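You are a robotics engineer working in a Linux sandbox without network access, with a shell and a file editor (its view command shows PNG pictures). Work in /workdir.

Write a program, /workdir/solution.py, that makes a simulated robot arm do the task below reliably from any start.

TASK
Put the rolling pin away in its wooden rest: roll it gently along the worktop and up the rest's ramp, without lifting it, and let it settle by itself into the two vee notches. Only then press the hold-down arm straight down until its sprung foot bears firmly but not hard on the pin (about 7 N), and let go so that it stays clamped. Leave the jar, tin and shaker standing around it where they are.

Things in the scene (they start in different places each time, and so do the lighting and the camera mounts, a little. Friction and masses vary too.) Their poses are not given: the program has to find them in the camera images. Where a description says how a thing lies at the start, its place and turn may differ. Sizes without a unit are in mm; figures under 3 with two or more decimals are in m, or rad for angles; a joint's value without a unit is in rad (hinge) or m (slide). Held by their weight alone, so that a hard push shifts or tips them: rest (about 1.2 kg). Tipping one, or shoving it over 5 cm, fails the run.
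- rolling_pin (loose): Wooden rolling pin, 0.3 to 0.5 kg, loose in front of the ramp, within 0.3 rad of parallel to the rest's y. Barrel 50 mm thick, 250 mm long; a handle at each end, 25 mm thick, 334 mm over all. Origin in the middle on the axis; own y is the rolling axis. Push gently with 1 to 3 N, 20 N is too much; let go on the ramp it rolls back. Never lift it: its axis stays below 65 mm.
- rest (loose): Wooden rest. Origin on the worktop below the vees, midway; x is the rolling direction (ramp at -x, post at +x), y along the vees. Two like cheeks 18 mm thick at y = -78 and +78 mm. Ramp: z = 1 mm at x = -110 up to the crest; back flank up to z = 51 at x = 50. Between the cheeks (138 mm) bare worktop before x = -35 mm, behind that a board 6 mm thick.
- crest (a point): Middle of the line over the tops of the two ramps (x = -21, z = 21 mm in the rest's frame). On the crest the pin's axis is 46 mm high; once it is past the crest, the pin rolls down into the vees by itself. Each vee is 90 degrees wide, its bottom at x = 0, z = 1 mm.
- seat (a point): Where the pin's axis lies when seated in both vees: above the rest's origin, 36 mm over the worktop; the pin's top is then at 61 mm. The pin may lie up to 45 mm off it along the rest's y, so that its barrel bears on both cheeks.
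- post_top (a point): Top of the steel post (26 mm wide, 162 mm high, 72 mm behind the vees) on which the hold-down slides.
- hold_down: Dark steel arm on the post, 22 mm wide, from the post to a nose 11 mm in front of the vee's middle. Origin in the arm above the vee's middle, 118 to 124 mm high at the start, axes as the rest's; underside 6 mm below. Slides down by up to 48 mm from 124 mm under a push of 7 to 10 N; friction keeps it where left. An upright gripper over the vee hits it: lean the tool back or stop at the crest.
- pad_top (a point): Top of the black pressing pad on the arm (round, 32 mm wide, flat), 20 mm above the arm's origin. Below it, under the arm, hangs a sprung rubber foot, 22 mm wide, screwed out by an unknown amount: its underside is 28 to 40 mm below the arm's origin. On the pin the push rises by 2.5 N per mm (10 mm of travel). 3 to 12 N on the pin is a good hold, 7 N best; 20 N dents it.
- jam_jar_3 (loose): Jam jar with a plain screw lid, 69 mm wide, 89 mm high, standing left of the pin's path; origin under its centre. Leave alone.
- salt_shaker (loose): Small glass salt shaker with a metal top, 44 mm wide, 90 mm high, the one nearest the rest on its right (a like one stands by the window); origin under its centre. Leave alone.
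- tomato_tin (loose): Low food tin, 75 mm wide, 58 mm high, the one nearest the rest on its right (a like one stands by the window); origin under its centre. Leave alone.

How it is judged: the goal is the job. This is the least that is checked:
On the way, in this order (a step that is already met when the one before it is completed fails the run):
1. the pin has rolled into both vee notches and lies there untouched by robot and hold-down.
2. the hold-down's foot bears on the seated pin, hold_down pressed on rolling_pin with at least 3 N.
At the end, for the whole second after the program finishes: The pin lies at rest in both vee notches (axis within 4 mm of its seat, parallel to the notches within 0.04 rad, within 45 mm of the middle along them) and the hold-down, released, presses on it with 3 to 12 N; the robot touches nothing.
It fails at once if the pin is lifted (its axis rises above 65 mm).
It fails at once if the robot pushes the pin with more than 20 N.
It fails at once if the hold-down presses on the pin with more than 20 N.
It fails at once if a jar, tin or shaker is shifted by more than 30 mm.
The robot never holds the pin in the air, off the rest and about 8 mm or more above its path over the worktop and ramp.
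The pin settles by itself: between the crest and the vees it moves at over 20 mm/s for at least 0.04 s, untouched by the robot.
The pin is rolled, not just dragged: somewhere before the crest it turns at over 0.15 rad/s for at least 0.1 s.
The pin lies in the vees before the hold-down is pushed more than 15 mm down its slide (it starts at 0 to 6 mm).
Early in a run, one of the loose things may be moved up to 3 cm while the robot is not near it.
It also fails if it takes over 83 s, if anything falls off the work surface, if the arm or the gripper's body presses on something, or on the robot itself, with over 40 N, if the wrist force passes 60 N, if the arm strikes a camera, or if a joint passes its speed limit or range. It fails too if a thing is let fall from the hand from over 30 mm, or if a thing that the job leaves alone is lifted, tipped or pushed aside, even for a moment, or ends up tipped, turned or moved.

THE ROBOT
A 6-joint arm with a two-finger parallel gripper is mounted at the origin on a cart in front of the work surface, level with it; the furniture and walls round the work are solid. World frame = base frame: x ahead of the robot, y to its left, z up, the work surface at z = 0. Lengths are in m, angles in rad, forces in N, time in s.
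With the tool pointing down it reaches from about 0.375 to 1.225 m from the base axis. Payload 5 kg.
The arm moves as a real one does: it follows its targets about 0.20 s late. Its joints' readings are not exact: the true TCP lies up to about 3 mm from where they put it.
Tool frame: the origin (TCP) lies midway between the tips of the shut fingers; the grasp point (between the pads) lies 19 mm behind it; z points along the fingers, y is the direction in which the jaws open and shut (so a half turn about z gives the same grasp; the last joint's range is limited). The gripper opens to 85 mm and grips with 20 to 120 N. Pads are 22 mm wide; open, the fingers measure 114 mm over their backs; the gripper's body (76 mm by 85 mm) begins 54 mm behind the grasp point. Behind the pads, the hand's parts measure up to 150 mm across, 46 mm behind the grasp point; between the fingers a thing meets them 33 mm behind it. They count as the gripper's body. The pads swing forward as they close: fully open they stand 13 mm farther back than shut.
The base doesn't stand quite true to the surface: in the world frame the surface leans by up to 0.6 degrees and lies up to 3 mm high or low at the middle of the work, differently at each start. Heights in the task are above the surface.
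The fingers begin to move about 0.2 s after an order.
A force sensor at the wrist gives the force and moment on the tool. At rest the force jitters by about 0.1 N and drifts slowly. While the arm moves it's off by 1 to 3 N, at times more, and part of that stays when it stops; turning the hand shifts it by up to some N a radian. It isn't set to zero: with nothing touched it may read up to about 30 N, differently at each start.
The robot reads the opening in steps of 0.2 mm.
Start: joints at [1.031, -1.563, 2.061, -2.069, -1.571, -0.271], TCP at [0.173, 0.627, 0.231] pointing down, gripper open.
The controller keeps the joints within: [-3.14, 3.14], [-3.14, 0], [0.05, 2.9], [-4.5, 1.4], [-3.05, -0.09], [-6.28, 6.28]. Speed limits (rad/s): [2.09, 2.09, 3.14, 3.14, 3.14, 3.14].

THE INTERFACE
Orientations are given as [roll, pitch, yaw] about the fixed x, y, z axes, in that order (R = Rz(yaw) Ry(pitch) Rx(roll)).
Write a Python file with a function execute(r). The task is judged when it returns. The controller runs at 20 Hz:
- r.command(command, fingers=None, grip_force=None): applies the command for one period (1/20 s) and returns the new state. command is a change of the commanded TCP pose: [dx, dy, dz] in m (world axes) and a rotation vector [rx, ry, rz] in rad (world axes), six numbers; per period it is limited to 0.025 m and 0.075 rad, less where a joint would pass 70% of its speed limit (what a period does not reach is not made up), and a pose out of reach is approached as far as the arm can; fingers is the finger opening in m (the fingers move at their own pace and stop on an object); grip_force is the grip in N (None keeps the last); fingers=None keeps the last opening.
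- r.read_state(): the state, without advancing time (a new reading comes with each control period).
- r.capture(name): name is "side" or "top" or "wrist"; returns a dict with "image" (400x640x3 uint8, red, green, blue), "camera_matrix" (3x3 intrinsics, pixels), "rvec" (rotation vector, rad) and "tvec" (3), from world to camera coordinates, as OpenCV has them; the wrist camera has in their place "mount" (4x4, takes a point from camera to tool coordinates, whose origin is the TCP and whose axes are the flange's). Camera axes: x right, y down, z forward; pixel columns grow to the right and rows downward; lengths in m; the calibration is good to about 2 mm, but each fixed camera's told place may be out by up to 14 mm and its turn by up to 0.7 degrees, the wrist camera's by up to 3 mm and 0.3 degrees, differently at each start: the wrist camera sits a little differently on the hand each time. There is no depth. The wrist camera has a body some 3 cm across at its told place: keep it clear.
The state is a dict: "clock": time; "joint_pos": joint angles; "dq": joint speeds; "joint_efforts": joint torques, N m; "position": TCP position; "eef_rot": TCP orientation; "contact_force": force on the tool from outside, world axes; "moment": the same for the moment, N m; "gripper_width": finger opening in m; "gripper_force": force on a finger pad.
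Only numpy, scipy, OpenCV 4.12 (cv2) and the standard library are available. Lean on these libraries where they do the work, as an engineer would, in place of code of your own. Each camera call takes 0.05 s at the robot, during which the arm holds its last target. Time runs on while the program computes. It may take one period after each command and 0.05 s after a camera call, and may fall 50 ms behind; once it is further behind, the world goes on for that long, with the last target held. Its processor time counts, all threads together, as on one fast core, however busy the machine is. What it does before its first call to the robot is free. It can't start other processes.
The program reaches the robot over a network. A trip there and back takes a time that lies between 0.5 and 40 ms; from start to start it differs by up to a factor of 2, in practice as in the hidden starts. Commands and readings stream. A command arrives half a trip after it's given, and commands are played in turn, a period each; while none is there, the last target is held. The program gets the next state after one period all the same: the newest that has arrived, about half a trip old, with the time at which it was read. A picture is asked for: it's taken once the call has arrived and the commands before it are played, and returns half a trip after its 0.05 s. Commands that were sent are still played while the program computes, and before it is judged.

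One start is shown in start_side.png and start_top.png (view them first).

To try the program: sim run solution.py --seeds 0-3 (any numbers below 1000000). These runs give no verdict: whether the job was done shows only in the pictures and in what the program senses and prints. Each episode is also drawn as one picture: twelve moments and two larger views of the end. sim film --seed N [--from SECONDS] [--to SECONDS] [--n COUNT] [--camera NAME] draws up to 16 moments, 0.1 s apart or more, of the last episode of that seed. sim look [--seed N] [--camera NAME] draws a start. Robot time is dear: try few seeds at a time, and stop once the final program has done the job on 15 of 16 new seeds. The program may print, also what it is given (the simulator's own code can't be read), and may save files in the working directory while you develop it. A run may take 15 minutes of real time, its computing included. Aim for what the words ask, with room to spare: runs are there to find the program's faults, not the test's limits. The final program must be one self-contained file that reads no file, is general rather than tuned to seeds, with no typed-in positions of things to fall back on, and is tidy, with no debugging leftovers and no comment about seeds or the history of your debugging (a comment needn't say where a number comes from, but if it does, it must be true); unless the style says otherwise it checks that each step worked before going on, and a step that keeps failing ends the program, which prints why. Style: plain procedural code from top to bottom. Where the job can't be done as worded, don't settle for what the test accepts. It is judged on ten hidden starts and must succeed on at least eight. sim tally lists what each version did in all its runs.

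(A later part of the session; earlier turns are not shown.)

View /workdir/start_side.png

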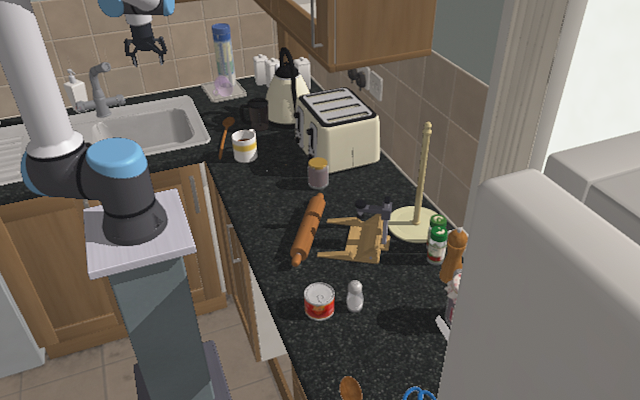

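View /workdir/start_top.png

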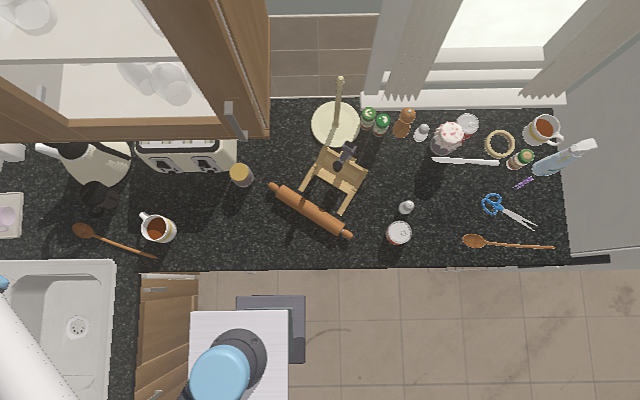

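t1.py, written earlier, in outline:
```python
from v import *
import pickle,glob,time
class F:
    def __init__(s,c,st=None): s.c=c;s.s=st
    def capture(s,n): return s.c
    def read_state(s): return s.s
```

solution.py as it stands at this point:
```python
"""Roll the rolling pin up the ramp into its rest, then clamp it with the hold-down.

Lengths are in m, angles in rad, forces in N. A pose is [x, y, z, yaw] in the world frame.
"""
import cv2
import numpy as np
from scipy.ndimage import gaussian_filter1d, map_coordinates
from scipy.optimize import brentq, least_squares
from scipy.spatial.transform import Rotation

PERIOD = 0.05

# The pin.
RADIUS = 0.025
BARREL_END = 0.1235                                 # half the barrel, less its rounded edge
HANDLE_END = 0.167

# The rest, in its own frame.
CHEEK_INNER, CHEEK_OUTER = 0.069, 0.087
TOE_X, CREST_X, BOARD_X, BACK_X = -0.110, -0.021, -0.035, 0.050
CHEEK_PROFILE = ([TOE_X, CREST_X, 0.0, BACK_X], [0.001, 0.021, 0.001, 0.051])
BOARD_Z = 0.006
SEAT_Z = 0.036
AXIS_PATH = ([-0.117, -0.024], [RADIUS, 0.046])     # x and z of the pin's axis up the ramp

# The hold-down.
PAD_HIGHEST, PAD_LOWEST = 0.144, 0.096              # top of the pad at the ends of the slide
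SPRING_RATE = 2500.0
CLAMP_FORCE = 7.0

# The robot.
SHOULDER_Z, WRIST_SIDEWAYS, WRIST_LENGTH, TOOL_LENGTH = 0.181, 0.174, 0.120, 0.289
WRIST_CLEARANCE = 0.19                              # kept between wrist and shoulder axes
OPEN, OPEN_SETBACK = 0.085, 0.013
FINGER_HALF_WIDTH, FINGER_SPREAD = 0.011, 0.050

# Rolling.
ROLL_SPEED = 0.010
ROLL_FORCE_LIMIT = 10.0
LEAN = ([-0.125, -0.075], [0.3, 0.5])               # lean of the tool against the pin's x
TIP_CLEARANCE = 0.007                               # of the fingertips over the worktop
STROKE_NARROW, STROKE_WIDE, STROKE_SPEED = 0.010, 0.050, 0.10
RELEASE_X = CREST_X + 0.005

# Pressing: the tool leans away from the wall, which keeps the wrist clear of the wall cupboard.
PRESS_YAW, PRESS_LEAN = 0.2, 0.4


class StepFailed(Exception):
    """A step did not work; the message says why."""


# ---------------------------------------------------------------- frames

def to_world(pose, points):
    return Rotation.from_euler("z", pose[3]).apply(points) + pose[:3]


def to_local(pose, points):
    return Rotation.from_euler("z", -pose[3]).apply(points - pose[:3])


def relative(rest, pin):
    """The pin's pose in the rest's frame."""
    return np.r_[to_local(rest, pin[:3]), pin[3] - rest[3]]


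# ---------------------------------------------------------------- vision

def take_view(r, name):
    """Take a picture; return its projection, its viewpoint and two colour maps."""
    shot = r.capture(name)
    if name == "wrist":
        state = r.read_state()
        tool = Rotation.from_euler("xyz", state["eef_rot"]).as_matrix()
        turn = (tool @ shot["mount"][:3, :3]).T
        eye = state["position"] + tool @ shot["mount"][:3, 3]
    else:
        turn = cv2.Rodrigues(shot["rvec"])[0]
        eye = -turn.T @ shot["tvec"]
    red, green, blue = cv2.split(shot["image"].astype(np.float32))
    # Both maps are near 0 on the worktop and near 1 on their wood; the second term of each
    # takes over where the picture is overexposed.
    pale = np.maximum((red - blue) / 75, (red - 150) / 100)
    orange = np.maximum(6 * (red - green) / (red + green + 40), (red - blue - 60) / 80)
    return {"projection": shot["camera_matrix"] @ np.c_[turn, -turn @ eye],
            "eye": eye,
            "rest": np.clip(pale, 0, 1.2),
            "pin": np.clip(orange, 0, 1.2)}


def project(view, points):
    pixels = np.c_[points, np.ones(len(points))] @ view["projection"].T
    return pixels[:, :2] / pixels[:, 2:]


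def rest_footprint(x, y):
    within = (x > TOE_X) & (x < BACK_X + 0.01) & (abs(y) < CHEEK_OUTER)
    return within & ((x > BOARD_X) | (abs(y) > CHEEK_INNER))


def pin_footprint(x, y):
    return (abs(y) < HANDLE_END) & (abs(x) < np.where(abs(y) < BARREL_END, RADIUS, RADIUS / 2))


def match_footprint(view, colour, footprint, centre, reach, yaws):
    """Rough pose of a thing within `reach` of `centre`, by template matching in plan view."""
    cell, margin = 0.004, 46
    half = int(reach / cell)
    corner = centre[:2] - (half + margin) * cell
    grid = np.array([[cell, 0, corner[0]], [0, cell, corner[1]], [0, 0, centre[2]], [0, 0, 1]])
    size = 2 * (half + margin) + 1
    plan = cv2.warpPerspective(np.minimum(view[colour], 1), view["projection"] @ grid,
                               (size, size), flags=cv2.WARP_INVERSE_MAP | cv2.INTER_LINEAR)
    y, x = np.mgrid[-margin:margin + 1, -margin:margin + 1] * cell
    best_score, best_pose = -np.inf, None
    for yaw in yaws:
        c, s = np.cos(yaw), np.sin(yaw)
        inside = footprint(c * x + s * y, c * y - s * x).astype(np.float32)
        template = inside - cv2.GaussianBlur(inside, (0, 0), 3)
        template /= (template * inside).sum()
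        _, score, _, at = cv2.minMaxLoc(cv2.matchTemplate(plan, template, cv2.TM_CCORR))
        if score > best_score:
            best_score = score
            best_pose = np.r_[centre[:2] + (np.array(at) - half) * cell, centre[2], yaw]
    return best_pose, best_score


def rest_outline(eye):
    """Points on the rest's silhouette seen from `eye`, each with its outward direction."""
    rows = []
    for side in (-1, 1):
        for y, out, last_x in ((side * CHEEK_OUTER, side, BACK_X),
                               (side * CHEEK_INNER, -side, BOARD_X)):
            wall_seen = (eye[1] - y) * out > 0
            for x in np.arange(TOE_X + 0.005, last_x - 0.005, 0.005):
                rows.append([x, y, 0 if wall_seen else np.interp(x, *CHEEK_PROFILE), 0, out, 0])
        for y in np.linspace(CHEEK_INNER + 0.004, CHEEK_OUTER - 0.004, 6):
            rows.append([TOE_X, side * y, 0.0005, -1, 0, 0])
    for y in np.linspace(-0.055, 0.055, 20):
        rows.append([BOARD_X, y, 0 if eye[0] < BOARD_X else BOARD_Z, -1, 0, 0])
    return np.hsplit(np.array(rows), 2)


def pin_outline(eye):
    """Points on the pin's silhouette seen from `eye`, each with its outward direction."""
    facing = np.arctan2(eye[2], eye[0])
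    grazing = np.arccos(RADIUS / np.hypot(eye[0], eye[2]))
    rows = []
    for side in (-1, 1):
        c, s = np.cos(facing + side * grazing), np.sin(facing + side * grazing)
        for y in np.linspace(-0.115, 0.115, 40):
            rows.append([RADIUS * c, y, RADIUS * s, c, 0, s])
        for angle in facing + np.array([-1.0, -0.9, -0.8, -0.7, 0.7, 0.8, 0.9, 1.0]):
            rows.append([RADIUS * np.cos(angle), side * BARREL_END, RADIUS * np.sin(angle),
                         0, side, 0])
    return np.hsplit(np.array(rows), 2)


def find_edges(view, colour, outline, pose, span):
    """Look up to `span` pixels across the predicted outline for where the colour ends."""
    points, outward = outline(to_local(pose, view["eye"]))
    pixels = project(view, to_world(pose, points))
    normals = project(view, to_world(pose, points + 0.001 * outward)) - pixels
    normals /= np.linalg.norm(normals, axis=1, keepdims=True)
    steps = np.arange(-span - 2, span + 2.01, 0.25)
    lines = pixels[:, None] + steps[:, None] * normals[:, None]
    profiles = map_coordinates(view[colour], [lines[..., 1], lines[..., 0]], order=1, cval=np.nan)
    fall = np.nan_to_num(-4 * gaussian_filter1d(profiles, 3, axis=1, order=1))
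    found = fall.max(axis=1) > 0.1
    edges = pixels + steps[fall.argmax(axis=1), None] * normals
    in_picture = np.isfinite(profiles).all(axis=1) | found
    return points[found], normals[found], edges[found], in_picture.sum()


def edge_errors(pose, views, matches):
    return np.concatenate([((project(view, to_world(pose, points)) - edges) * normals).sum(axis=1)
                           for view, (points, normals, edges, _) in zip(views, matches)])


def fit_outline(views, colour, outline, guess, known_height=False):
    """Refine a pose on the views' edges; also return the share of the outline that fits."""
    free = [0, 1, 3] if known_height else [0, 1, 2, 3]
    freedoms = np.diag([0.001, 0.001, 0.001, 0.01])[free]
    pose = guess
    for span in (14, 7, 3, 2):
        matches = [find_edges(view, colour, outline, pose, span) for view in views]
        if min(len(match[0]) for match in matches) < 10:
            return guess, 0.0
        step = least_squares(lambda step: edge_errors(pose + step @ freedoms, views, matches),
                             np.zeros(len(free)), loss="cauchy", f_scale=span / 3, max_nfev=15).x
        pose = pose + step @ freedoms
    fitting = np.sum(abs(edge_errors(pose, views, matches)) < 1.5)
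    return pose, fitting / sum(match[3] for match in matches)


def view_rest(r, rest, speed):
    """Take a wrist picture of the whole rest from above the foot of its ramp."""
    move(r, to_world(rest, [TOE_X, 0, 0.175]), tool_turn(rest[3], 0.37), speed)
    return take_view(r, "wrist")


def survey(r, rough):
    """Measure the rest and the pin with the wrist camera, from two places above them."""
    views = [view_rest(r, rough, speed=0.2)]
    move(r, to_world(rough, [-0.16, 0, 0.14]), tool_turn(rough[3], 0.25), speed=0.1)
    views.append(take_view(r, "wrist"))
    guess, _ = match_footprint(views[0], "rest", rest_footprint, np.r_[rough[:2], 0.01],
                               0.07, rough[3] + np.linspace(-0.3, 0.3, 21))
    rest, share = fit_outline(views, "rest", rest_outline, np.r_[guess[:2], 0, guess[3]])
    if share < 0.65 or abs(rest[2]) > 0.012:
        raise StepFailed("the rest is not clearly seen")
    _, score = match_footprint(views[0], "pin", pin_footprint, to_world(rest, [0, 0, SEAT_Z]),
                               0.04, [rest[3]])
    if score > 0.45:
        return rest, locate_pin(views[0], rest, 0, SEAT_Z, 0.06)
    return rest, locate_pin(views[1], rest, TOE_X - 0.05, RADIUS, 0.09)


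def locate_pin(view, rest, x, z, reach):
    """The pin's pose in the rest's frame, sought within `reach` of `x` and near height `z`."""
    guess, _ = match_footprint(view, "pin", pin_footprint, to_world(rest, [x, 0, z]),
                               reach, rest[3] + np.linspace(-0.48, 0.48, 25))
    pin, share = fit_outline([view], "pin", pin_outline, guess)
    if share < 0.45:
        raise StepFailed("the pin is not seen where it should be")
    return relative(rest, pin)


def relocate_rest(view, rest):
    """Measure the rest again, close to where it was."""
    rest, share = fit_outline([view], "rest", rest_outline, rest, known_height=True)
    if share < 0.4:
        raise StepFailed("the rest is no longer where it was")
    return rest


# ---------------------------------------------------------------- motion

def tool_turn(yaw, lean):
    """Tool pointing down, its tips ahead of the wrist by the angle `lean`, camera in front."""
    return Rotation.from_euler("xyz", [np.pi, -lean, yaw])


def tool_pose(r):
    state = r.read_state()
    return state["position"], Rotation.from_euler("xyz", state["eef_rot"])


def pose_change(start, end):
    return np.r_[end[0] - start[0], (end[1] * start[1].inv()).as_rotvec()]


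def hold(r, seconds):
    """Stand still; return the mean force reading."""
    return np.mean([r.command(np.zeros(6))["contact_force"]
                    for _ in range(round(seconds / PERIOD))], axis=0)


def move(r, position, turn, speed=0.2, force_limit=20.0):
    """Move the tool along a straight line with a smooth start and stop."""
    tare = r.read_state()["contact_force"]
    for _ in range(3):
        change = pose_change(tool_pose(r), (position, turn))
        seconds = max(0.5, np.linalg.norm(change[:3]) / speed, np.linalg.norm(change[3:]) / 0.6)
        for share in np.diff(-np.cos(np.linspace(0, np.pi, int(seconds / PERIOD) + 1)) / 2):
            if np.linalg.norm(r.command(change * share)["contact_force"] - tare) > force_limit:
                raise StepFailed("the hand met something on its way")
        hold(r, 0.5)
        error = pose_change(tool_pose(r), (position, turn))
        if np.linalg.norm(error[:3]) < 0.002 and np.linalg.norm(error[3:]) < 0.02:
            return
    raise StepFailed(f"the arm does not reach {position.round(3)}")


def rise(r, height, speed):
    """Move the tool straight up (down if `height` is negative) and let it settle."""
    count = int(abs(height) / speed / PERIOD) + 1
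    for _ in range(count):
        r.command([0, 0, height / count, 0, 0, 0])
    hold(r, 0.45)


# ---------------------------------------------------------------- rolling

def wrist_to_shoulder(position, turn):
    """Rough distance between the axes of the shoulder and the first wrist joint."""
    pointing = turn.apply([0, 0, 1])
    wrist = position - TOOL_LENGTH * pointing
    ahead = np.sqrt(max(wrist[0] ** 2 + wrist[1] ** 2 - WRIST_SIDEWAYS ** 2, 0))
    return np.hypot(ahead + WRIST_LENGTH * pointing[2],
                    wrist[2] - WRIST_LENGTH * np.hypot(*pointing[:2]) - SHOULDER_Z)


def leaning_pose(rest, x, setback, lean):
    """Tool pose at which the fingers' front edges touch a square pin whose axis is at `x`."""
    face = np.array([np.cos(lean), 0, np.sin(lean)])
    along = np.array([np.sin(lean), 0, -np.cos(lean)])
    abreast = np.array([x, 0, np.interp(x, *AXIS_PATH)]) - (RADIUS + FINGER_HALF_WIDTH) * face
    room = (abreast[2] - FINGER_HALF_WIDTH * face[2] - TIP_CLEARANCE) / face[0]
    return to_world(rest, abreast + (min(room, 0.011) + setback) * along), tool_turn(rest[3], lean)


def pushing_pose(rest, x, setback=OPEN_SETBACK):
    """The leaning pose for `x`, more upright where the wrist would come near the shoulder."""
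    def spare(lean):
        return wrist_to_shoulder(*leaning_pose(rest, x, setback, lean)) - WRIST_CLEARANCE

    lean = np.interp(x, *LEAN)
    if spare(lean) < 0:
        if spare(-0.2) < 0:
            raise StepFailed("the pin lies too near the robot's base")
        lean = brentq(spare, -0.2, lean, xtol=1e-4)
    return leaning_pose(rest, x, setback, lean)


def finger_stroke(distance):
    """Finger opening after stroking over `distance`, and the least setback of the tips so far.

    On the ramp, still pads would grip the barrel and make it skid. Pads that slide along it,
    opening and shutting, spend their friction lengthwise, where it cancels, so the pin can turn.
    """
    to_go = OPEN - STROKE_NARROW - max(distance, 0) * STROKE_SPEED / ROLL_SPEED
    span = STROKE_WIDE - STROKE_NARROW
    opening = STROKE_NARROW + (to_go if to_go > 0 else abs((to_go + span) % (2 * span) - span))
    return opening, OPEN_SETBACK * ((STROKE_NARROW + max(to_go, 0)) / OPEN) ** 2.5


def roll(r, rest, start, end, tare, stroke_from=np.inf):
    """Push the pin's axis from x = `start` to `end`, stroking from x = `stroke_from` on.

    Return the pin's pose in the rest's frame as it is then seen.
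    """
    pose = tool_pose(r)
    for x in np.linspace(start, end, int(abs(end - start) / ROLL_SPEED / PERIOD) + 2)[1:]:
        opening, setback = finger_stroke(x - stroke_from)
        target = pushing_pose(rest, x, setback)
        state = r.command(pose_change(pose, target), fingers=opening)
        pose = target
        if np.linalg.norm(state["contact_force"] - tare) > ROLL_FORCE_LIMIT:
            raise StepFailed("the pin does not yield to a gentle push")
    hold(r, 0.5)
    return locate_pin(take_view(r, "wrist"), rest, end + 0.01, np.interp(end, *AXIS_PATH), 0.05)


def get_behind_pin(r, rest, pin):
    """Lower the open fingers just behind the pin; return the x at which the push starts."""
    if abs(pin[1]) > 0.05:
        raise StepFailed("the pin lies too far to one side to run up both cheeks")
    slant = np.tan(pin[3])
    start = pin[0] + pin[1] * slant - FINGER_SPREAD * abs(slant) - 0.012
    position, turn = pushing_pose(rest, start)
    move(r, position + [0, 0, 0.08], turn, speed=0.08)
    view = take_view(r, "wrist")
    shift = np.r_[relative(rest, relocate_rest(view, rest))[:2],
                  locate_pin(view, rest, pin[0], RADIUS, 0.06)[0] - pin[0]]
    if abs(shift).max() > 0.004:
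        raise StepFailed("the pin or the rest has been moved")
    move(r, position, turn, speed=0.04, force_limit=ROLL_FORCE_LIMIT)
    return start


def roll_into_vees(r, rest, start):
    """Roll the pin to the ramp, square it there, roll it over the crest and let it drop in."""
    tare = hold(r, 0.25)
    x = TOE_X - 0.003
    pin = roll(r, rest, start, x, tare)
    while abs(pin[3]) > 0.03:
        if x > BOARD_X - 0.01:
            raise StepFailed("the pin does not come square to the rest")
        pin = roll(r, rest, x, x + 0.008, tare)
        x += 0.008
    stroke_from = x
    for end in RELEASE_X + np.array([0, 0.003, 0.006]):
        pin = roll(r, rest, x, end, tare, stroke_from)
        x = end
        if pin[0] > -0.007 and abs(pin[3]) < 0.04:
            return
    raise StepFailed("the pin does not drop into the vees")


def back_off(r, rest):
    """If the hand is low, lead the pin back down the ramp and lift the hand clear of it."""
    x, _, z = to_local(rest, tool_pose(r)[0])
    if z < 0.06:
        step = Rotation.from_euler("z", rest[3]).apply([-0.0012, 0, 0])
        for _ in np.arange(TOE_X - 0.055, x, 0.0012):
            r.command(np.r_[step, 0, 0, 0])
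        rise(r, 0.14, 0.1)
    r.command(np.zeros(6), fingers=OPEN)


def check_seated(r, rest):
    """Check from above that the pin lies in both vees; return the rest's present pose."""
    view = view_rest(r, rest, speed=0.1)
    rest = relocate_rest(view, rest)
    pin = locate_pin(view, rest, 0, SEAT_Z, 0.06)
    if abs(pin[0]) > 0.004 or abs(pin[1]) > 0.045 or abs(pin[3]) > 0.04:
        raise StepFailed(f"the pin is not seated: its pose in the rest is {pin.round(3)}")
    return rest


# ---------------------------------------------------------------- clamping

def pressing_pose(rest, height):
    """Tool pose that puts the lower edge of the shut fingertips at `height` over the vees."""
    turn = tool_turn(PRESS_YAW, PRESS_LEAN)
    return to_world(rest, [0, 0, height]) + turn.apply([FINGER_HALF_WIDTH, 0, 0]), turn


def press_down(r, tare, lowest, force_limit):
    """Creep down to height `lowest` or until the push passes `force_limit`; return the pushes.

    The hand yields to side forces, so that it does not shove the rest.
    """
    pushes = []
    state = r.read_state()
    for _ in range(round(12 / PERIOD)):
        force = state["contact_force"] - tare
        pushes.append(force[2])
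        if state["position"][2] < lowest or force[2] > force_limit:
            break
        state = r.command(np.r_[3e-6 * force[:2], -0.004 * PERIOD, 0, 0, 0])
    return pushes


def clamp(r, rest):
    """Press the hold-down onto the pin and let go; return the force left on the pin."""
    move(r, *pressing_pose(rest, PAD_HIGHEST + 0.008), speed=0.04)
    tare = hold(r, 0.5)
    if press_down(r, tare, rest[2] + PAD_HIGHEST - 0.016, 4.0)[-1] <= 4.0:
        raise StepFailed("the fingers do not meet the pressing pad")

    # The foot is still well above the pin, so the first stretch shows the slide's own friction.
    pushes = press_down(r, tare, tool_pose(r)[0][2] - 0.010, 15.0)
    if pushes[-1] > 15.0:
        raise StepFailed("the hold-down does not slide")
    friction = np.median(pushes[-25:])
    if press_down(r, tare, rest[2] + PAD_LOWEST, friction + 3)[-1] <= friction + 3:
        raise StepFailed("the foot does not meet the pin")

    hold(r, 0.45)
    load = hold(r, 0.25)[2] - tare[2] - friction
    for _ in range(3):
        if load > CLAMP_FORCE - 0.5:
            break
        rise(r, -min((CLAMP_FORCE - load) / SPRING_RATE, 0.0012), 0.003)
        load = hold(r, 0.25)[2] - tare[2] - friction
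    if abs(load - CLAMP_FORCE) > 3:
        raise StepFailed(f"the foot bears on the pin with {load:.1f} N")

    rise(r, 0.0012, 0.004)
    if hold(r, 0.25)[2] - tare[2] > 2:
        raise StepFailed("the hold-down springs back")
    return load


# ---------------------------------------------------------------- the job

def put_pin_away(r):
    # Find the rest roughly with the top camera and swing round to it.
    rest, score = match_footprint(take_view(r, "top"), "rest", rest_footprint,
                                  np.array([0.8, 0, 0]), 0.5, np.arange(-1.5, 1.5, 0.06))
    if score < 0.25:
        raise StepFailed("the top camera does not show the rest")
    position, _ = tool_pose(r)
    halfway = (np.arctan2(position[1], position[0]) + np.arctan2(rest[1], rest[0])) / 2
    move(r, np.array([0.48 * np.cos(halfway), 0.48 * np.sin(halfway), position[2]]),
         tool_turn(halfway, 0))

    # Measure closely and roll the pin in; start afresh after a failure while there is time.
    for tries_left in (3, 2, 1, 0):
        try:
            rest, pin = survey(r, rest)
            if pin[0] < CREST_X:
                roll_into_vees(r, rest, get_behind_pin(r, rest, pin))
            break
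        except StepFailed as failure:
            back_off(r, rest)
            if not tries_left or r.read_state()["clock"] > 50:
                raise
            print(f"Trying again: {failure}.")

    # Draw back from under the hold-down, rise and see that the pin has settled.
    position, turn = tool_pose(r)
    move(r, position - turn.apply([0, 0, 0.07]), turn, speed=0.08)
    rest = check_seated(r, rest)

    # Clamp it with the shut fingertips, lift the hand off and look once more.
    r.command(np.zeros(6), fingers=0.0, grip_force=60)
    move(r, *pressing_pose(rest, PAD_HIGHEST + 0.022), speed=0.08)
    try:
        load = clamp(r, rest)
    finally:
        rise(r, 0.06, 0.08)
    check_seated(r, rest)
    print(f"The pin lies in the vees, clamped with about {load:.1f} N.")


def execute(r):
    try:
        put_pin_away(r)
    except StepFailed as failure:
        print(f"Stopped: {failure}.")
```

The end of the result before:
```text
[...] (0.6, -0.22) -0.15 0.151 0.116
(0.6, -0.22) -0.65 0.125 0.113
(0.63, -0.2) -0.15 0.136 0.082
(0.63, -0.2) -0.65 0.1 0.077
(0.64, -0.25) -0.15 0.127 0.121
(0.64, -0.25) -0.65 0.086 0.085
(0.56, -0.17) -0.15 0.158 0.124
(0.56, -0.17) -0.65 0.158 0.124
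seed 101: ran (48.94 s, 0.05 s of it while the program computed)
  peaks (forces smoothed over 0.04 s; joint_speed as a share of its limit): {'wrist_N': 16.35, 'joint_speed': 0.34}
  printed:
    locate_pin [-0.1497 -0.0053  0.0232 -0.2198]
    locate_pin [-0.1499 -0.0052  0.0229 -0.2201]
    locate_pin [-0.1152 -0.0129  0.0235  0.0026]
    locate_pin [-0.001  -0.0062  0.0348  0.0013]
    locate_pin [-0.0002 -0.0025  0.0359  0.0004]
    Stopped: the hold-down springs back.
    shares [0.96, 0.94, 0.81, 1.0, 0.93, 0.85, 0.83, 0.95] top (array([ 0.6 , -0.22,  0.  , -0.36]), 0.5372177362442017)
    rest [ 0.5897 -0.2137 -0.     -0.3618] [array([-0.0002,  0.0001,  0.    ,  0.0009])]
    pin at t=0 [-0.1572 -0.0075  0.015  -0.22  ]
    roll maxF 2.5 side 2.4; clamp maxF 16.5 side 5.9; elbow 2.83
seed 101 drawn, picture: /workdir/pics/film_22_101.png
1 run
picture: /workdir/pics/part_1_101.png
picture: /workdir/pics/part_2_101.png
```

```bash
cd /workdir; cat > tr.py <<'E'
import pickle,glob,numpy as np
np.set_printoptions(precision=2,suppress=True,linewidth=150,threshold=9999)
L,I,O=pickle.load(open(sorted(glob.glob('d/r_*'))[-1],'rb'));C=[s for p,s in L if p=='clamp'];k=max(i for i,(p,s) in enumerate(L) if p=='clamp');C+=[s for p,s in L[k+1:k+9]]
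A=np.array([[s['clock'],*(s['position']-[*C[30]['position'][:2],0])*1e3,*(s['contact_force']-C[30]['contact_force'])] for s in C]);print(A[60:-90:8]);print(A[-90::3])
E
python3 tr.py
```

View /workdir/pics/part_1_101.png

View /workdir/pics/part_2_101.png

```text
[[ 35.9    0.01  -0.02 151.01  -0.13   0.09  -0.12]
 [ 36.3    0.     0.01 149.41   0.06   0.01  -0.07]
 [ 36.7    0.    -0.03 147.83  -0.04   0.06   0.  ]
 [ 37.1   -0.    -0.   146.2    0.13   0.02  -0.02]
 [ 37.5    0.02  -0.   144.62  -0.36   0.13   1.15]
 [ 37.9    0.16  -0.13 143.41  -5.09   2.11   9.18]
 [ 38.3    0.11  -0.16 141.88  -4.09   1.54   9.06]
 [ 38.7    0.08  -0.12 140.37  -3.36   1.59   9.13]
 [ 39.1    0.05  -0.1  138.83  -2.82   1.17   9.12]
 [ 39.5    0.02  -0.13 137.27  -1.75   1.14   9.14]
 [ 39.9    0.02  -0.1  135.69  -1.48   0.92   9.16]
 [ 40.3   -0.01  -0.11 134.12  -0.96   0.99   9.01]
 [ 40.7    0.02  -0.1  132.56  -0.74   0.99   9.24]
 [ 41.1    0.04  -0.12 131.01  -0.3    0.67   9.15]
 [ 41.5   -0.    -0.1  129.36  -0.46   0.62   9.21]
 [ 41.9    0.05  -0.11 127.84   0.12   0.64   9.11]]
[[ 42.3    0.04  -0.12 126.23   0.1    0.82   9.22]
 [ 42.45   0.04  -0.08 125.62   0.19   0.67   9.18]
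 [ 42.6    0.06  -0.08 125.05   0.37   0.49   9.21]
 [ 42.75   0.04  -0.09 124.42   0.23   0.74   9.34]
 [ 42.9    0.05  -0.09 123.84   0.52   0.72   9.18]
 [ 43.05   0.06  -0.1  123.25   0.59   0.59   9.24]
 [ 43.2    0.09  -0.07 122.66   0.58   0.63   9.11]
 [ 43.35   0.09  -0.09 122.07   0.17   0.71   9.88]
 [ 43.5    0.14  -0.07 121.53  -0.69   1.12  10.89]
 [ 43.65   0.16  -0.1  120.98  -1.36   1.47  12.15]
 [ 43.8    0.16  -0.08 120.43  -1.9    1.69  13.31]
 [ 43.95   0.14  -0.06 120.17  -2.31   1.87  13.8 ]
 [ 44.1    0.17  -0.09 120.13  -2.24   1.82  13.84]
 [ 44.25   0.16  -0.07 120.11  -2.35   1.81  14.  ]
 [ 44.4    0.18  -0.07 120.13  -2.38   1.85  13.99]
 [ 44.55   0.17  -0.1  120.04  -2.5    1.93  14.2 ]
 [ 44.7    0.18  -0.08 119.75  -2.81   2.3   14.76]
 [ 44.85   0.19  -0.1  119.41  -3.24   2.41  15.56]
 [ 45.     0.18  -0.1  119.31  -3.39   2.42  15.66]
 [ 45.15   0.2   -0.08 119.3   -3.42   2.41  15.76]
 [ 45.3    0.2   -0.09 119.3   -3.51   2.48  15.7 ]
 [ 45.45   0.22  -0.12 119.3   -3.42   2.46  15.83]
 [ 45.6    0.16  -0.07 119.42  -1.13   1.39  11.47]
 [ 45.75   0.01  -0.   119.64   2.61  -0.34   4.57]
 [ 45.9   -0.15   0.09 119.78   2.14  -0.91   2.65]
 [ 46.05  -0.22   0.13 119.79   1.59  -0.89   2.17]
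 [ 46.2   -0.22   0.12 119.8    1.71  -0.95   2.4 ]
 [ 46.35  -0.24   0.11 119.79   1.83  -0.99   2.18]
 [ 46.5   -0.39   0.23 120.06  -0.02   0.    -0.34]
 [ 46.65  -0.61   0.4  126.08  -0.45   0.2    0.18]]
```

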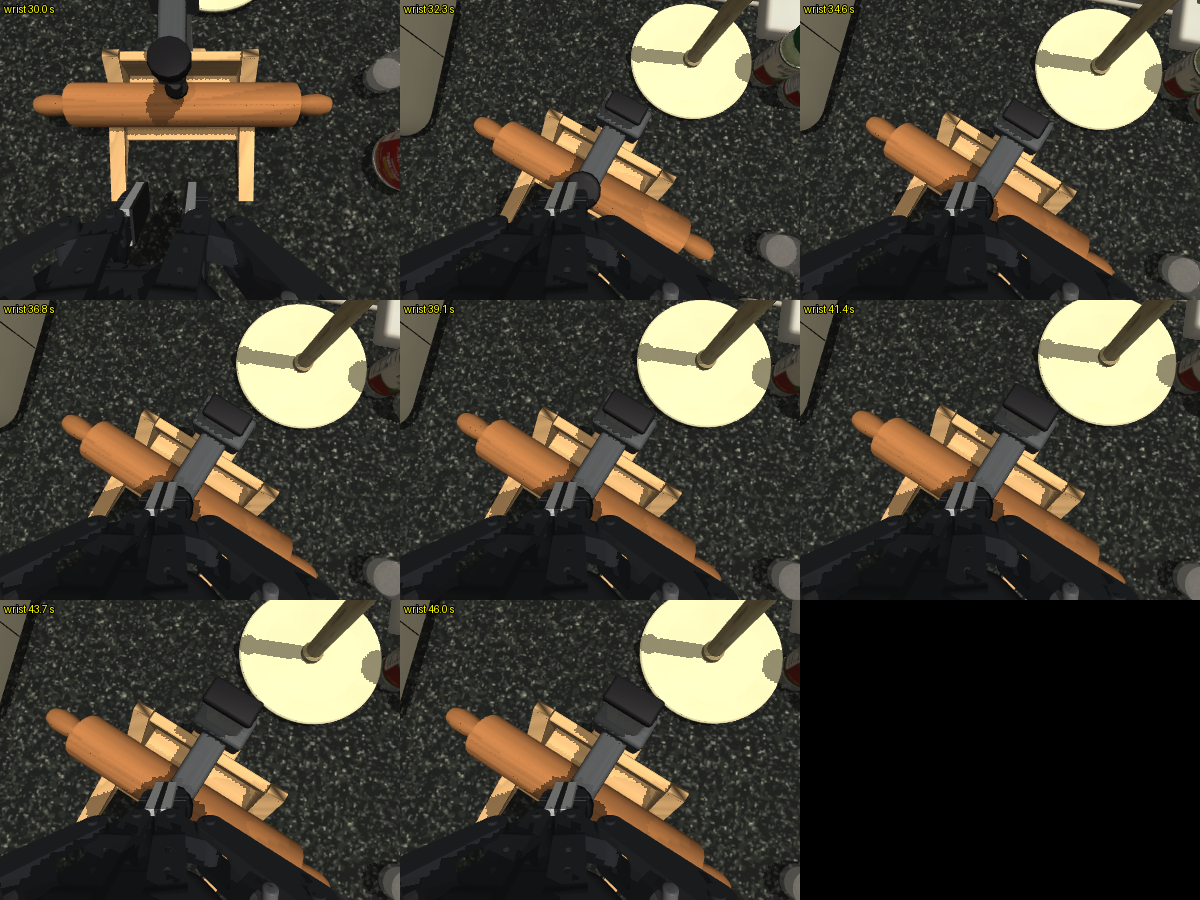

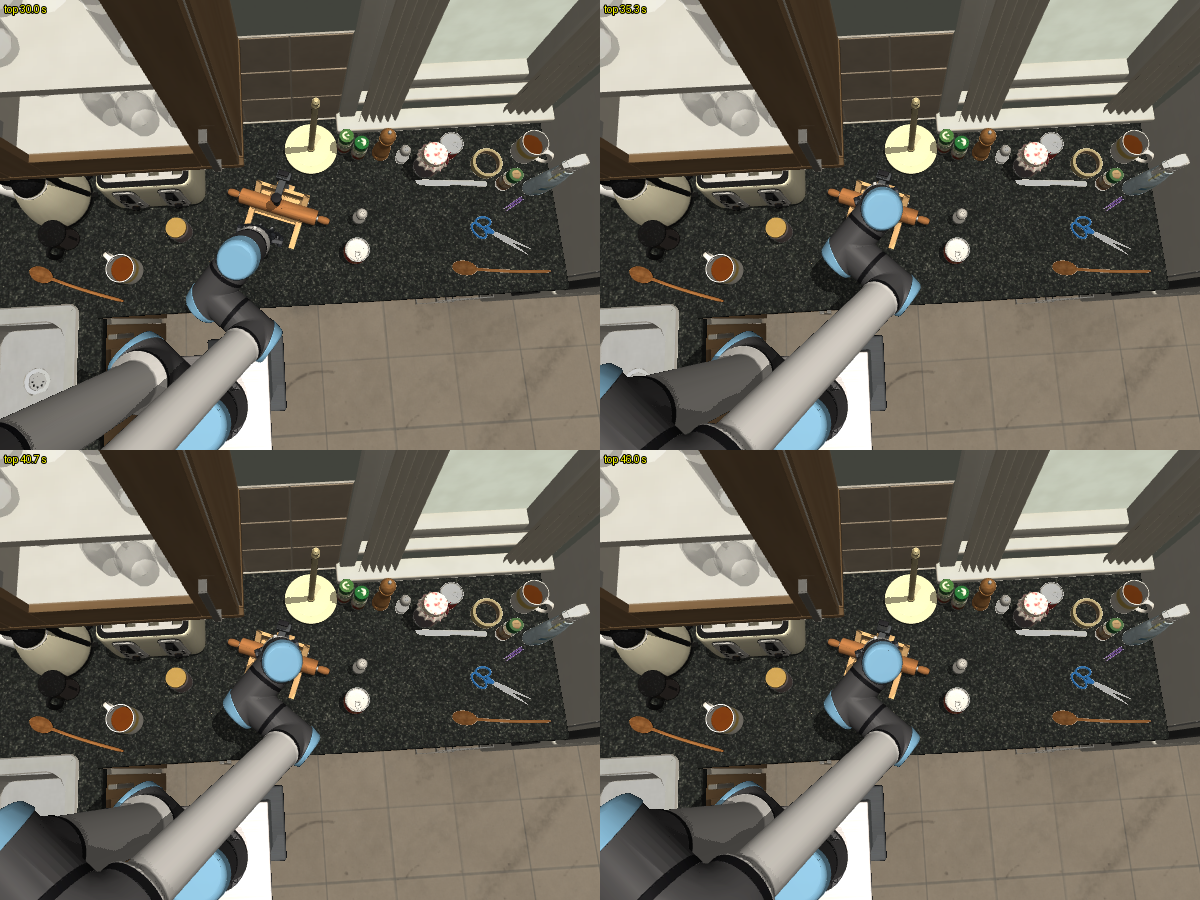

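```bash
cd /workdir; python3 - <<'E'
s=open('solution.py').read()
s=s.replace('''    rise(r, 0.0012, 0.004)
''','''    # Lift by just more than the arm's flex: a hold-down that stays put no longer pushes back.
    rise(r, 0.0024, 0.004)
''').replace('PRESS_LEAN = 0.2, 0.4','PRESS_LEAN = 0.2, 0.45')
open('solution.py','w').write(s)
E
cat solution.py wrap.py creep.py > dev.py; sim run dev.py --seeds 101
```

```text
seed 101: ran (70.6 s, 0.31 s of it while the program computed)
  peaks (forces smoothed over 0.04 s; joint_speed as a share of its limit): {'wrist_N': 16.24, 'joint_speed': 0.34}
  printed:
    locate_pin [-0.1497 -0.0053  0.0232 -0.2199]
    locate_pin [-0.1499 -0.0053  0.0229 -0.2206]
    locate_pin [-0.1152 -0.013   0.0234  0.0025]
    locate_pin [-0.0091  0.0111  0.0496  0.0015]
    Trying again: the pin is not seen where it should be.
    locate_pin [-0.0003 -0.0025  0.0358  0.0007]
    locate_pin [-0.0001 -0.0026  0.0359 -0.0006]
    side trace [0.0, 0.1, 0.2, 0.0, 0.2, 0.3, 0.2, 6.1, 4.1, 2.7, 1.7, 1.0, 0.7, 0.6, 0.3, 0.4, 2.7, 3.7, 4.3, 0.1] friction 9.5
    retouch 58.8 0.5779070606486691
    retouch 65.4 0.6132620048504844
    locate_pin [-0.0002 -0.0024  0.0359  0.0002]
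    The pin lies in the vees, clamped with about 6.6 N.
    shares [0.96, 0.95, 0.83, 1.0, 0.93, 0.6, 0.3, 0.83, 0.95, 0.83, 0.95, 0.83, 0.93] top (array([ 0.6 , -0.22,  0.  , -0.36]), 0.5372177362442017)
    rest [ 0.5897 -0.2136  0.0001 -0.3613] [array([-0.0002, -0.    ,  0.    , -0.0003])]
    pin at t=0 [-0.1572 -0.0075  0.015  -0.22  ]
    roll maxF 2.5 side 2.4; clamp maxF 16.7 side 6.2; elbow 2.86
seed 101 drawn, picture: /workdir/pics/film_23_101.png
1 run
```

```bash
cd /workdir; python3 - <<'E'
s=open('solution.py').read()
def rep(a,b,n=1):
    global s
    assert s.count(a)==n,a
    s=s.replace(a,b)
a=s.index('def locate_pin');b=s.index('    if share < 0.45')
s=s[:a]+'''def locate_pin(view, rest, x, heights, reach):
    """The pin's pose in the rest's frame, sought within `reach` of `x`, near any of `heights`."""
    fits = []
    for z in heights:
        guess, _ = match_footprint(view, "pin", pin_footprint, to_world(rest, [x, 0, z]),
                                   reach, rest[3] + np.linspace(-0.48, 0.48, 25))
        fits.append(fit_outline([view], "pin", pin_outline, guess))
    pin, share = max(fits, key=lambda fit: fit[1])
'''+s[b:]
rep('0, SEAT_Z, 0.06','0, [SEAT_Z], 0.06',2)
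rep(', RADIUS, 0.0',', [RADIUS], 0.0',2)
rep('''    return locate_pin(take_view(r, "wrist"), rest, end + 0.01, np.interp(end, *AXIS_PATH), 0.05)''','''    heights = [np.interp(end, *AXIS_PATH)]
    if end > CREST_X:
        heights += [SEAT_Z, SEAT_Z - 0.004]
    return locate_pin(take_view(r, "wrist"), rest, end + 0.01, heights, 0.05)''')
open('solution.py','w').write(s)
E
cat > t3.py <<'E'
import solution as S
from solution import *
import pickle,glob
from t1 import F
np.set_printoptions(precision=4,suppress=True)
f0=S.fit_outline
def f1(*a,**k):
    o=f0(*a,**k);print(round(o[1],2),end=' ');return o
S.fit_outline=f1
for f in sorted(glob.glob('d/r_*')):
    L,I,O=pickle.load(open(f,'rb'));rest=[o[0] for n,o in O if n=='survey'][0];print(f)
    for n,ph,s,c in I:
        if ph=='roll' and to_local(rest,s['position'])[0]>-.056: print(locate_pin(take_view(F(c,s),n),rest,-.006,[.046,.036,.032],.05))
E
python3 t3.py
```

```text
d/r_1799217808499.pk
0.97 0.97 0.95 [-0.0263  0.0013  0.0435  0.0015]
0.89 0.94 0.95 [-0.0169  0.0008  0.0429  0.0018]
0.62 0.73 0.77 [-0.0011  0.0027  0.0352 -0.0022]
0.64 0.72 0.76 [-0.0013  0.0028  0.0355 -0.0029]
d/r_1799217817225.pk
1.0 0.98 0.98 [-0.0306 -0.0012  0.041  -0.0008]
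0.9 0.97 0.97 [-0.0239  0.0009  0.0437 -0.0011]
0.74 0.83 0.84 [-0.0049 -0.0005  0.0381 -0.0014]
0.84 0.9 0.84 [ 0.0003 -0.0008  0.0329 -0.0012]
d/r_1799218639179.pk
1.0 1.0 1.0 [-0.0298 -0.001   0.0407 -0.001 ]
0.97 0.95 1.0 [-0.0217 -0.0003  0.0425 -0.001 ]
0.85 0.89 0.83 [ 0.0001  0.0002  0.0335 -0.001 ]
d/r_1799218716906.pk
0.89 0.91 0.99 [-0.0275  0.0046  0.0435  0.0004]
0.92 0.94 0.94 [-0.0012  0.0046  0.0349 -0.0025]
0.91 0.94 0.94 [-0.0015  0.0044  0.0345 -0.0026]
0.9 0.94 0.93 [-0.0015  0.0043  0.0346 -0.0025]
d/r_1799218812894.pk
0.92 0.88 0.89 [-0.0004 -0.0035  0.0341  0.0026]
d/r_1799218883754.pk
0.93 0.91 0.93 [-0.0003  0.0024  0.0328  0.0005]
d/r_1799219521384.pk
0.85 0.93 0.38 [-0.001  -0.0018  0.0347  0.0012]
d/r_1799219616465.pk
0.6 0.93 0.82 [-0.0011 -0.0017  0.0348  0.0012]
0.48 0.63 0.57 [-0.0083  0.0103  0.0489  0.0016]
```

```bash
cd /workdir; sim run solution.py --seeds 200-203; sim run solution.py --seeds 204-207
```

```text
seed 200: ran (52.89 s, 0.05 s of it while the program computed)
  peaks (forces smoothed over 0.04 s; joint_speed as a share of its limit): {'wrist_N': 16.45, 'joint_speed': 0.38}
  printed:
    The pin lies in the vees, clamped with about 6.8 N.
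seed 201: ran (53.91 s, 0.1 s of it while the program computed)
  peaks (forces smoothed over 0.04 s; joint_speed as a share of its limit): {'wrist_N': 16.41, 'joint_speed': 0.38}
  printed:
    The pin lies in the vees, clamped with about 6.5 N.
seed 202: ran (52.82 s, 0.06 s of it while the program computed)
  peaks (forces smoothed over 0.04 s; joint_speed as a share of its limit): {'wrist_N': 16.64, 'joint_speed': 0.42}
  printed:
    The pin lies in the vees, clamped with about 6.7 N.
seed 203: ran (50.83 s, 0.05 s of it while the program computed)
  peaks (forces smoothed over 0.04 s; joint_speed as a share of its limit): {'wrist_N': 16.38, 'joint_speed': 0.38}
  printed:
    The pin lies in the vees, clamped with about 6.6 N.
seed 200 drawn, picture: /workdir/pics/film_27_200.png
seed 201 drawn, picture: /workdir/pics/film_27_201.png
seed 202 drawn, picture: /workdir/pics/film_27_202.png
seed 203 drawn, picture: /workdir/pics/film_27_203.png
4 run
seed 204: ran (54.73 s, 0.17 s of it while the program computed)
  peaks (forces smoothed over 0.04 s; joint_speed as a share of its limit): {'wrist_N': 16.29, 'joint_speed': 0.35}
  printed:
    The pin lies in the vees, clamped with about 6.6 N.
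seed 205: ran (55.28 s, 0.17 s of it while the program computed)
  peaks (forces smoothed over 0.04 s; joint_speed as a share of its limit): {'wrist_N': 16.43, 'joint_speed': 0.35}
  printed:
    The pin lies in the vees, clamped with about 6.7 N.
seed 206: ran (52.8 s, 0.24 s of it while the program computed)
  peaks (forces smoothed over 0.04 s; joint_speed as a share of its limit): {'wrist_N': 16.15, 'joint_speed': 0.35}
  printed:
    The pin lies in the vees, clamped with about 6.5 N.
seed 207: ran (52.88 s, 0.22 s of it while the program computed)
  peaks (forces smoothed over 0.04 s; joint_speed as a share of its limit): {'wrist_N': 16.61, 'joint_speed': 0.42}
  printed:
    The pin lies in the vees, clamped with about 6.7 N.
seed 204 drawn, picture: /workdir/pics/film_31_204.png
seed 205 drawn, picture: /workdir/pics/film_31_205.png
seed 206 drawn, picture: /workdir/pics/film_31_206.png
seed 207 drawn, picture: /workdir/pics/film_31_207.png
4 run
```

```bash
cd /workdir; sim run solution.py --seeds 208-211 | grep -v drawn; sim run solution.py --seeds 212-215 | grep -v drawn; python3 -c "
import cv2,glob,numpy as np
I=[cv2.imread(glob.glob(f'pics/film_*_{s}.png')[0]) for s in range(200,216)]
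T=[np.vstack([cv2.resize(i[700:1000,:600],(480,240)),np.hstack([cv2.resize(i[y+70:y+200,x+100:x+220],(240,260),interpolation=2) for y,x in((0,0),(450,900))])]) for i in I]
cv2.imwrite('m.png',np.vstack([np.hstack(T[k:k+4]) for k in range(0,16,4)]))"; sim tally
```

View /workdir/m.png

```text
seed 208: ran (52.68 s, 0.17 s of it while the program computed)
  peaks (forces smoothed over 0.04 s; joint_speed as a share of its limit): {'wrist_N': 16.74, 'joint_speed': 0.41}
  printed:
    The pin lies in the vees, clamped with about 6.7 N.
seed 209: ran (52.73 s, 0.17 s of it while the program computed)
  peaks (forces smoothed over 0.04 s; joint_speed as a share of its limit): {'wrist_N': 16.57, 'joint_speed': 0.34}
  printed:
    The pin lies in the vees, clamped with about 6.5 N.
seed 210: ran (52.86 s, 0.16 s of it while the program computed)
  peaks (forces smoothed over 0.04 s; joint_speed as a share of its limit): {'wrist_N': 16.46, 'joint_speed': 0.37}
  printed:
    The pin lies in the vees, clamped with about 6.6 N.
seed 211: ran (50.32 s, 0.16 s of it while the program computed)
  peaks (forces smoothed over 0.04 s; joint_speed as a share of its limit): {'wrist_N': 16.83, 'joint_speed': 0.39}
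  printed:
    The pin lies in the vees, clamped with about 6.7 N.
4 run
seed 212: ran (52.87 s, 0.28 s of it while the program computed)
  peaks (forces smoothed over 0.04 s; joint_speed as a share of its limit): {'wrist_N': 16.31, 'joint_speed': 0.39}
  printed:
    The pin lies in the vees, clamped with about 6.7 N.
seed 213: ran (51.59 s, 0.18 s of it while the program computed)
  peaks (forces smoothed over 0.04 s; joint_speed as a share of its limit): {'wrist_N': 16.51, 'joint_speed': 0.4}
  printed:
    The pin lies in the vees, clamped with about 6.6 N.
seed 214: ran (50.51 s, 0.3 s of it while the program computed)
  peaks (forces smoothed over 0.04 s; joint_speed as a share of its limit): {'wrist_N': 16.62, 'joint_speed': 0.41}
  printed:
    The pin lies in the vees, clamped with about 6.6 N.
seed 215: ran (55.35 s, 0.29 s of it while the program computed)
  peaks (forces smoothed over 0.04 s; joint_speed as a share of its limit): {'wrist_N': 16.57, 'joint_speed': 0.37}
  printed:
    The pin lies in the vees, clamped with about 6.7 N.
4 run
version 1, p0.py: 2 runs, on seeds 0,101; peak wrist force 0 N, highest fall 0 mm, largest shift of a thing to be left alone 2 mm
version 2, p1.py: 3 runs, on seeds 0-2; peak wrist force 2 N, highest fall 0 mm, largest shift of a thing to be left alone 3 mm
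version 3, p2.py: 2 runs, on seeds 1-2; peak wrist force 18 N, highest fall 1 mm, largest shift of a thing to be left alone 3 mm
version 4, dev.py: 2 runs, on seeds 2-3; peak wrist force 4 N, highest fall 2 mm, largest shift of a thing to be left alone 3 mm
version 5, dev.py: 2 runs, on seeds 2,28; peak wrist force 17 N, highest fall 1 mm, largest shift of a thing to be left alone 3 mm
version 6, dev.py: 2 runs, on seeds 18,21; peak wrist force 17 N, highest fall 2 mm, largest shift of a thing to be left alone 0 mm
version 7, solution.py: 8 runs, on seeds 100-107; peak wrist force 17 N, highest fall 1 mm, largest shift of a thing to be left alone 3 mm
version 8, dev.py: 1 runs, on seeds 101; peak wrist force 16 N, highest fall 1 mm, largest shift of a thing to be left alone 0 mm
version 9, dev.py: 1 runs, on seeds 101; peak wrist force 16 N, highest fall 1 mm, largest shift of a thing to be left alone 0 mm
version 10, solution.py as it stands: 16 runs, on seeds 200-215; peak wrist force 17 N, highest fall 2 mm, largest shift of a thing to be left alone 3 mm
```

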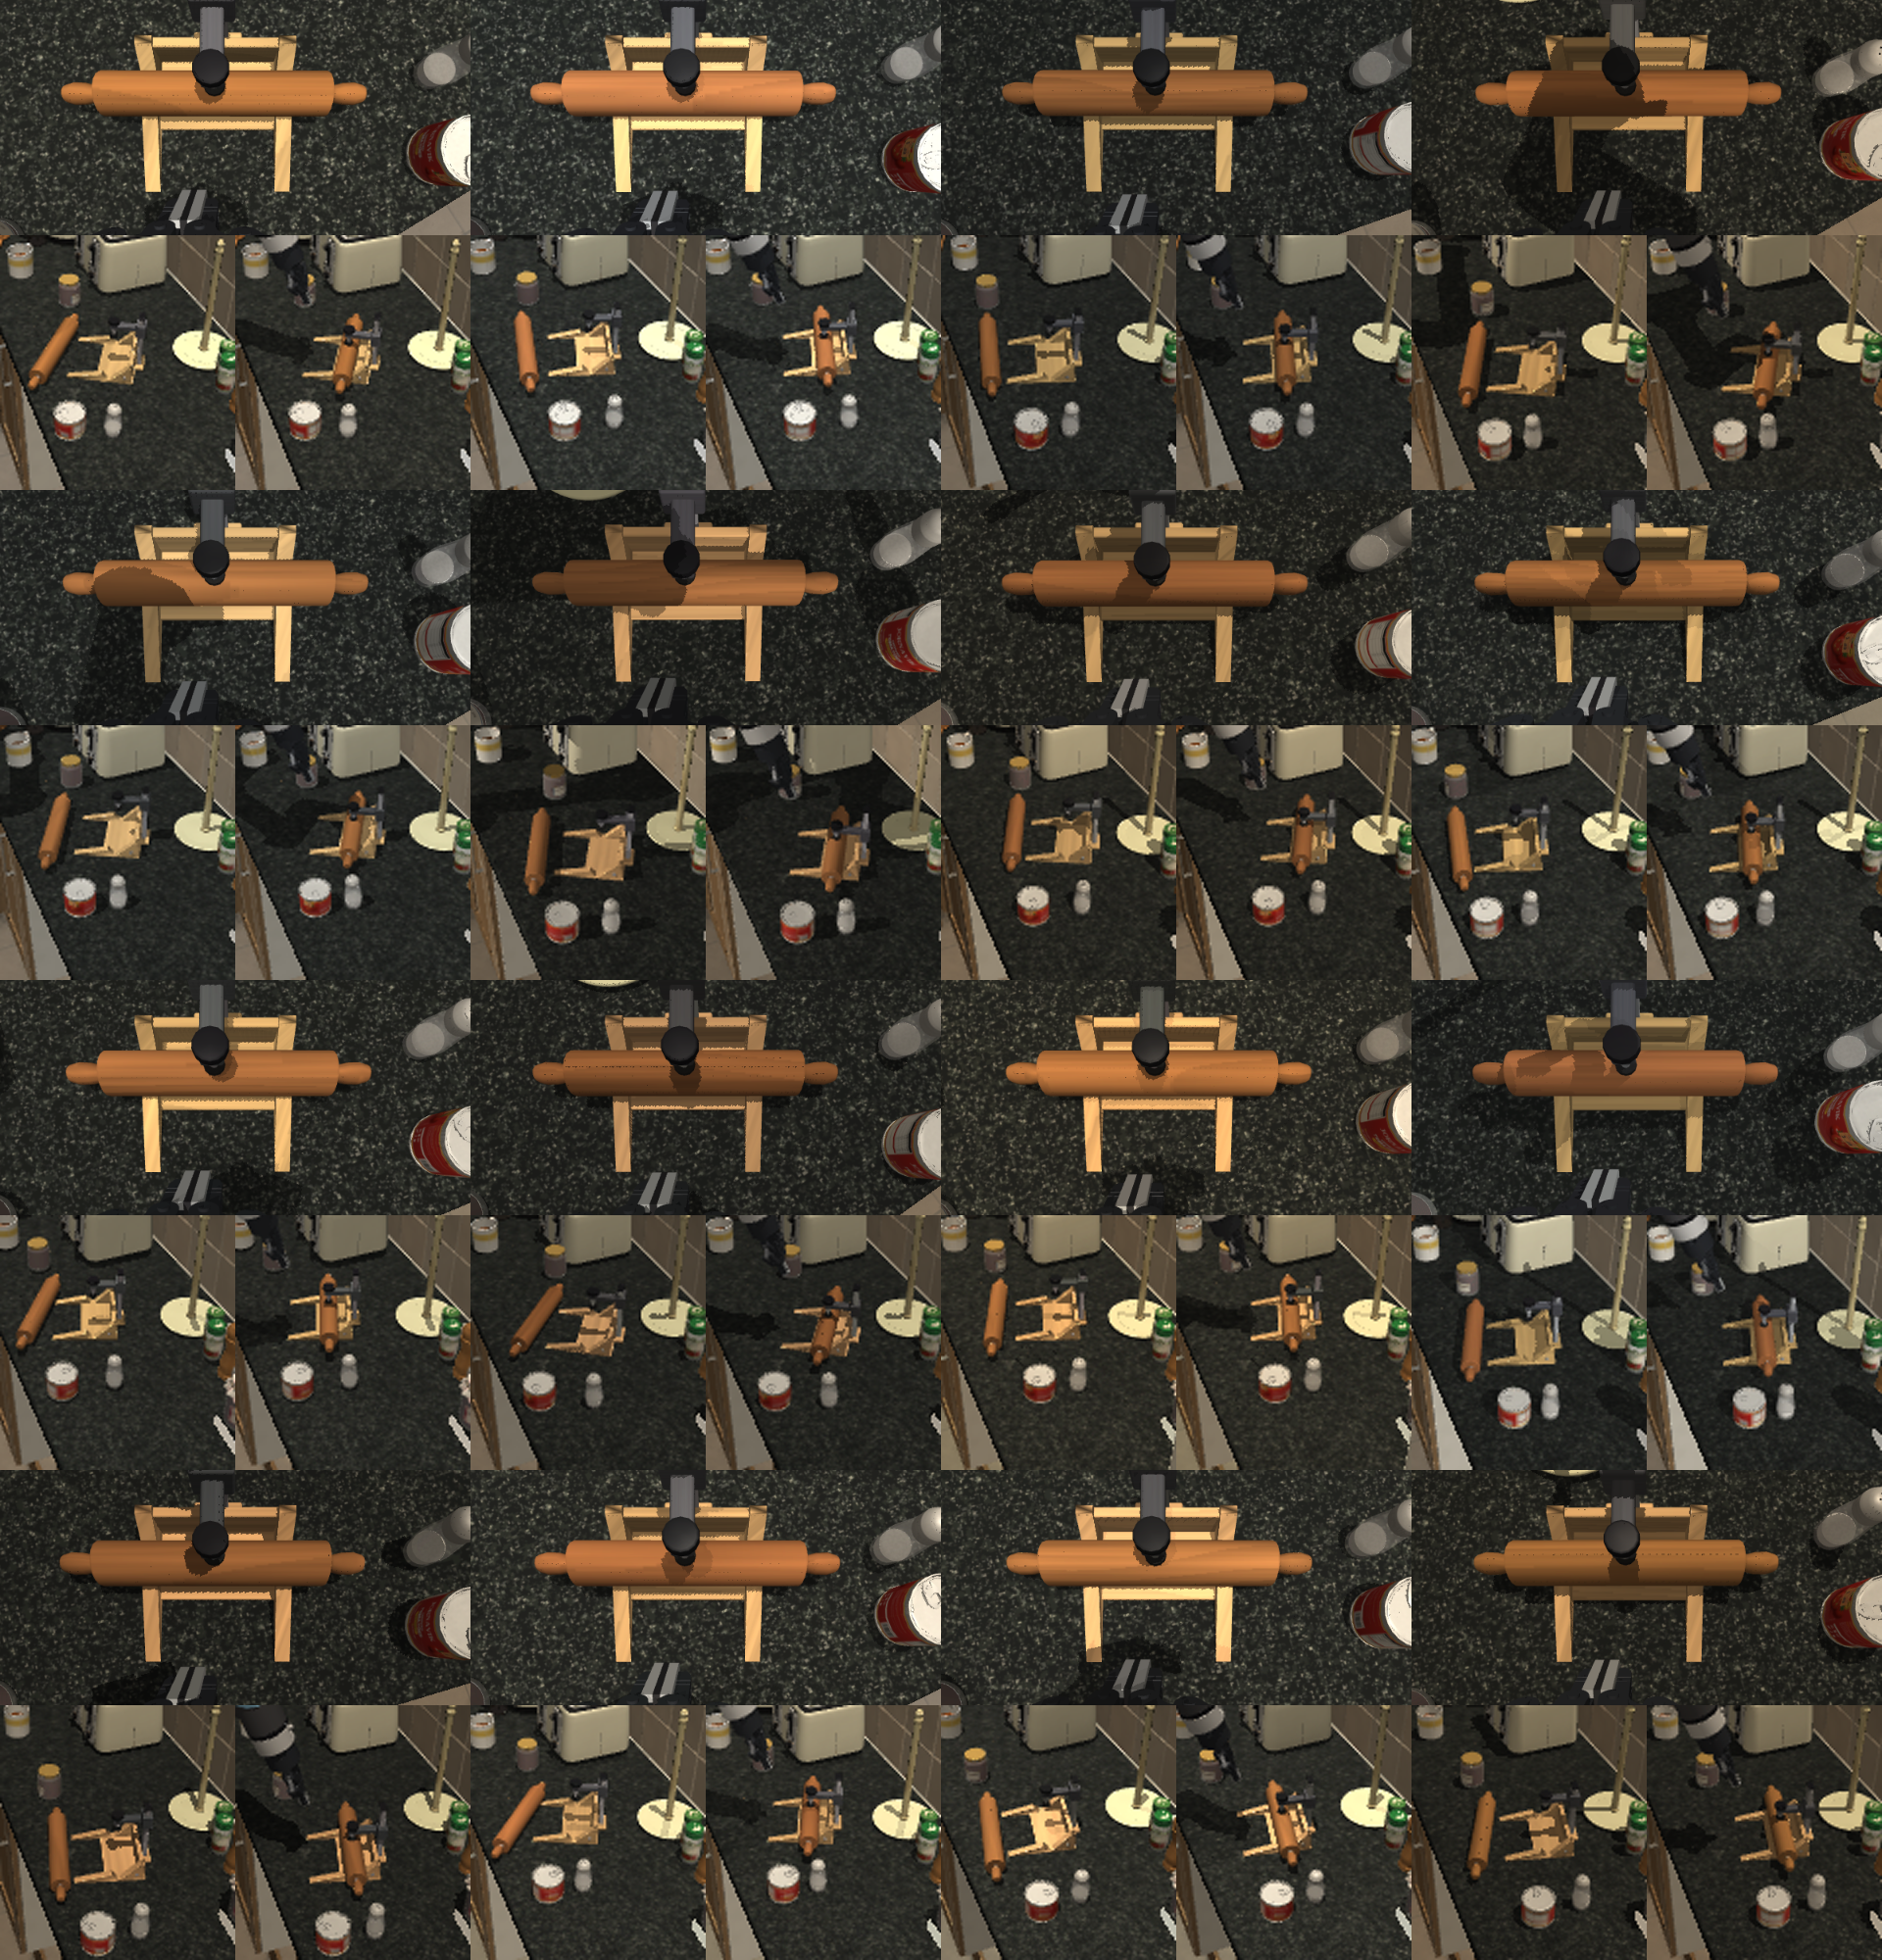

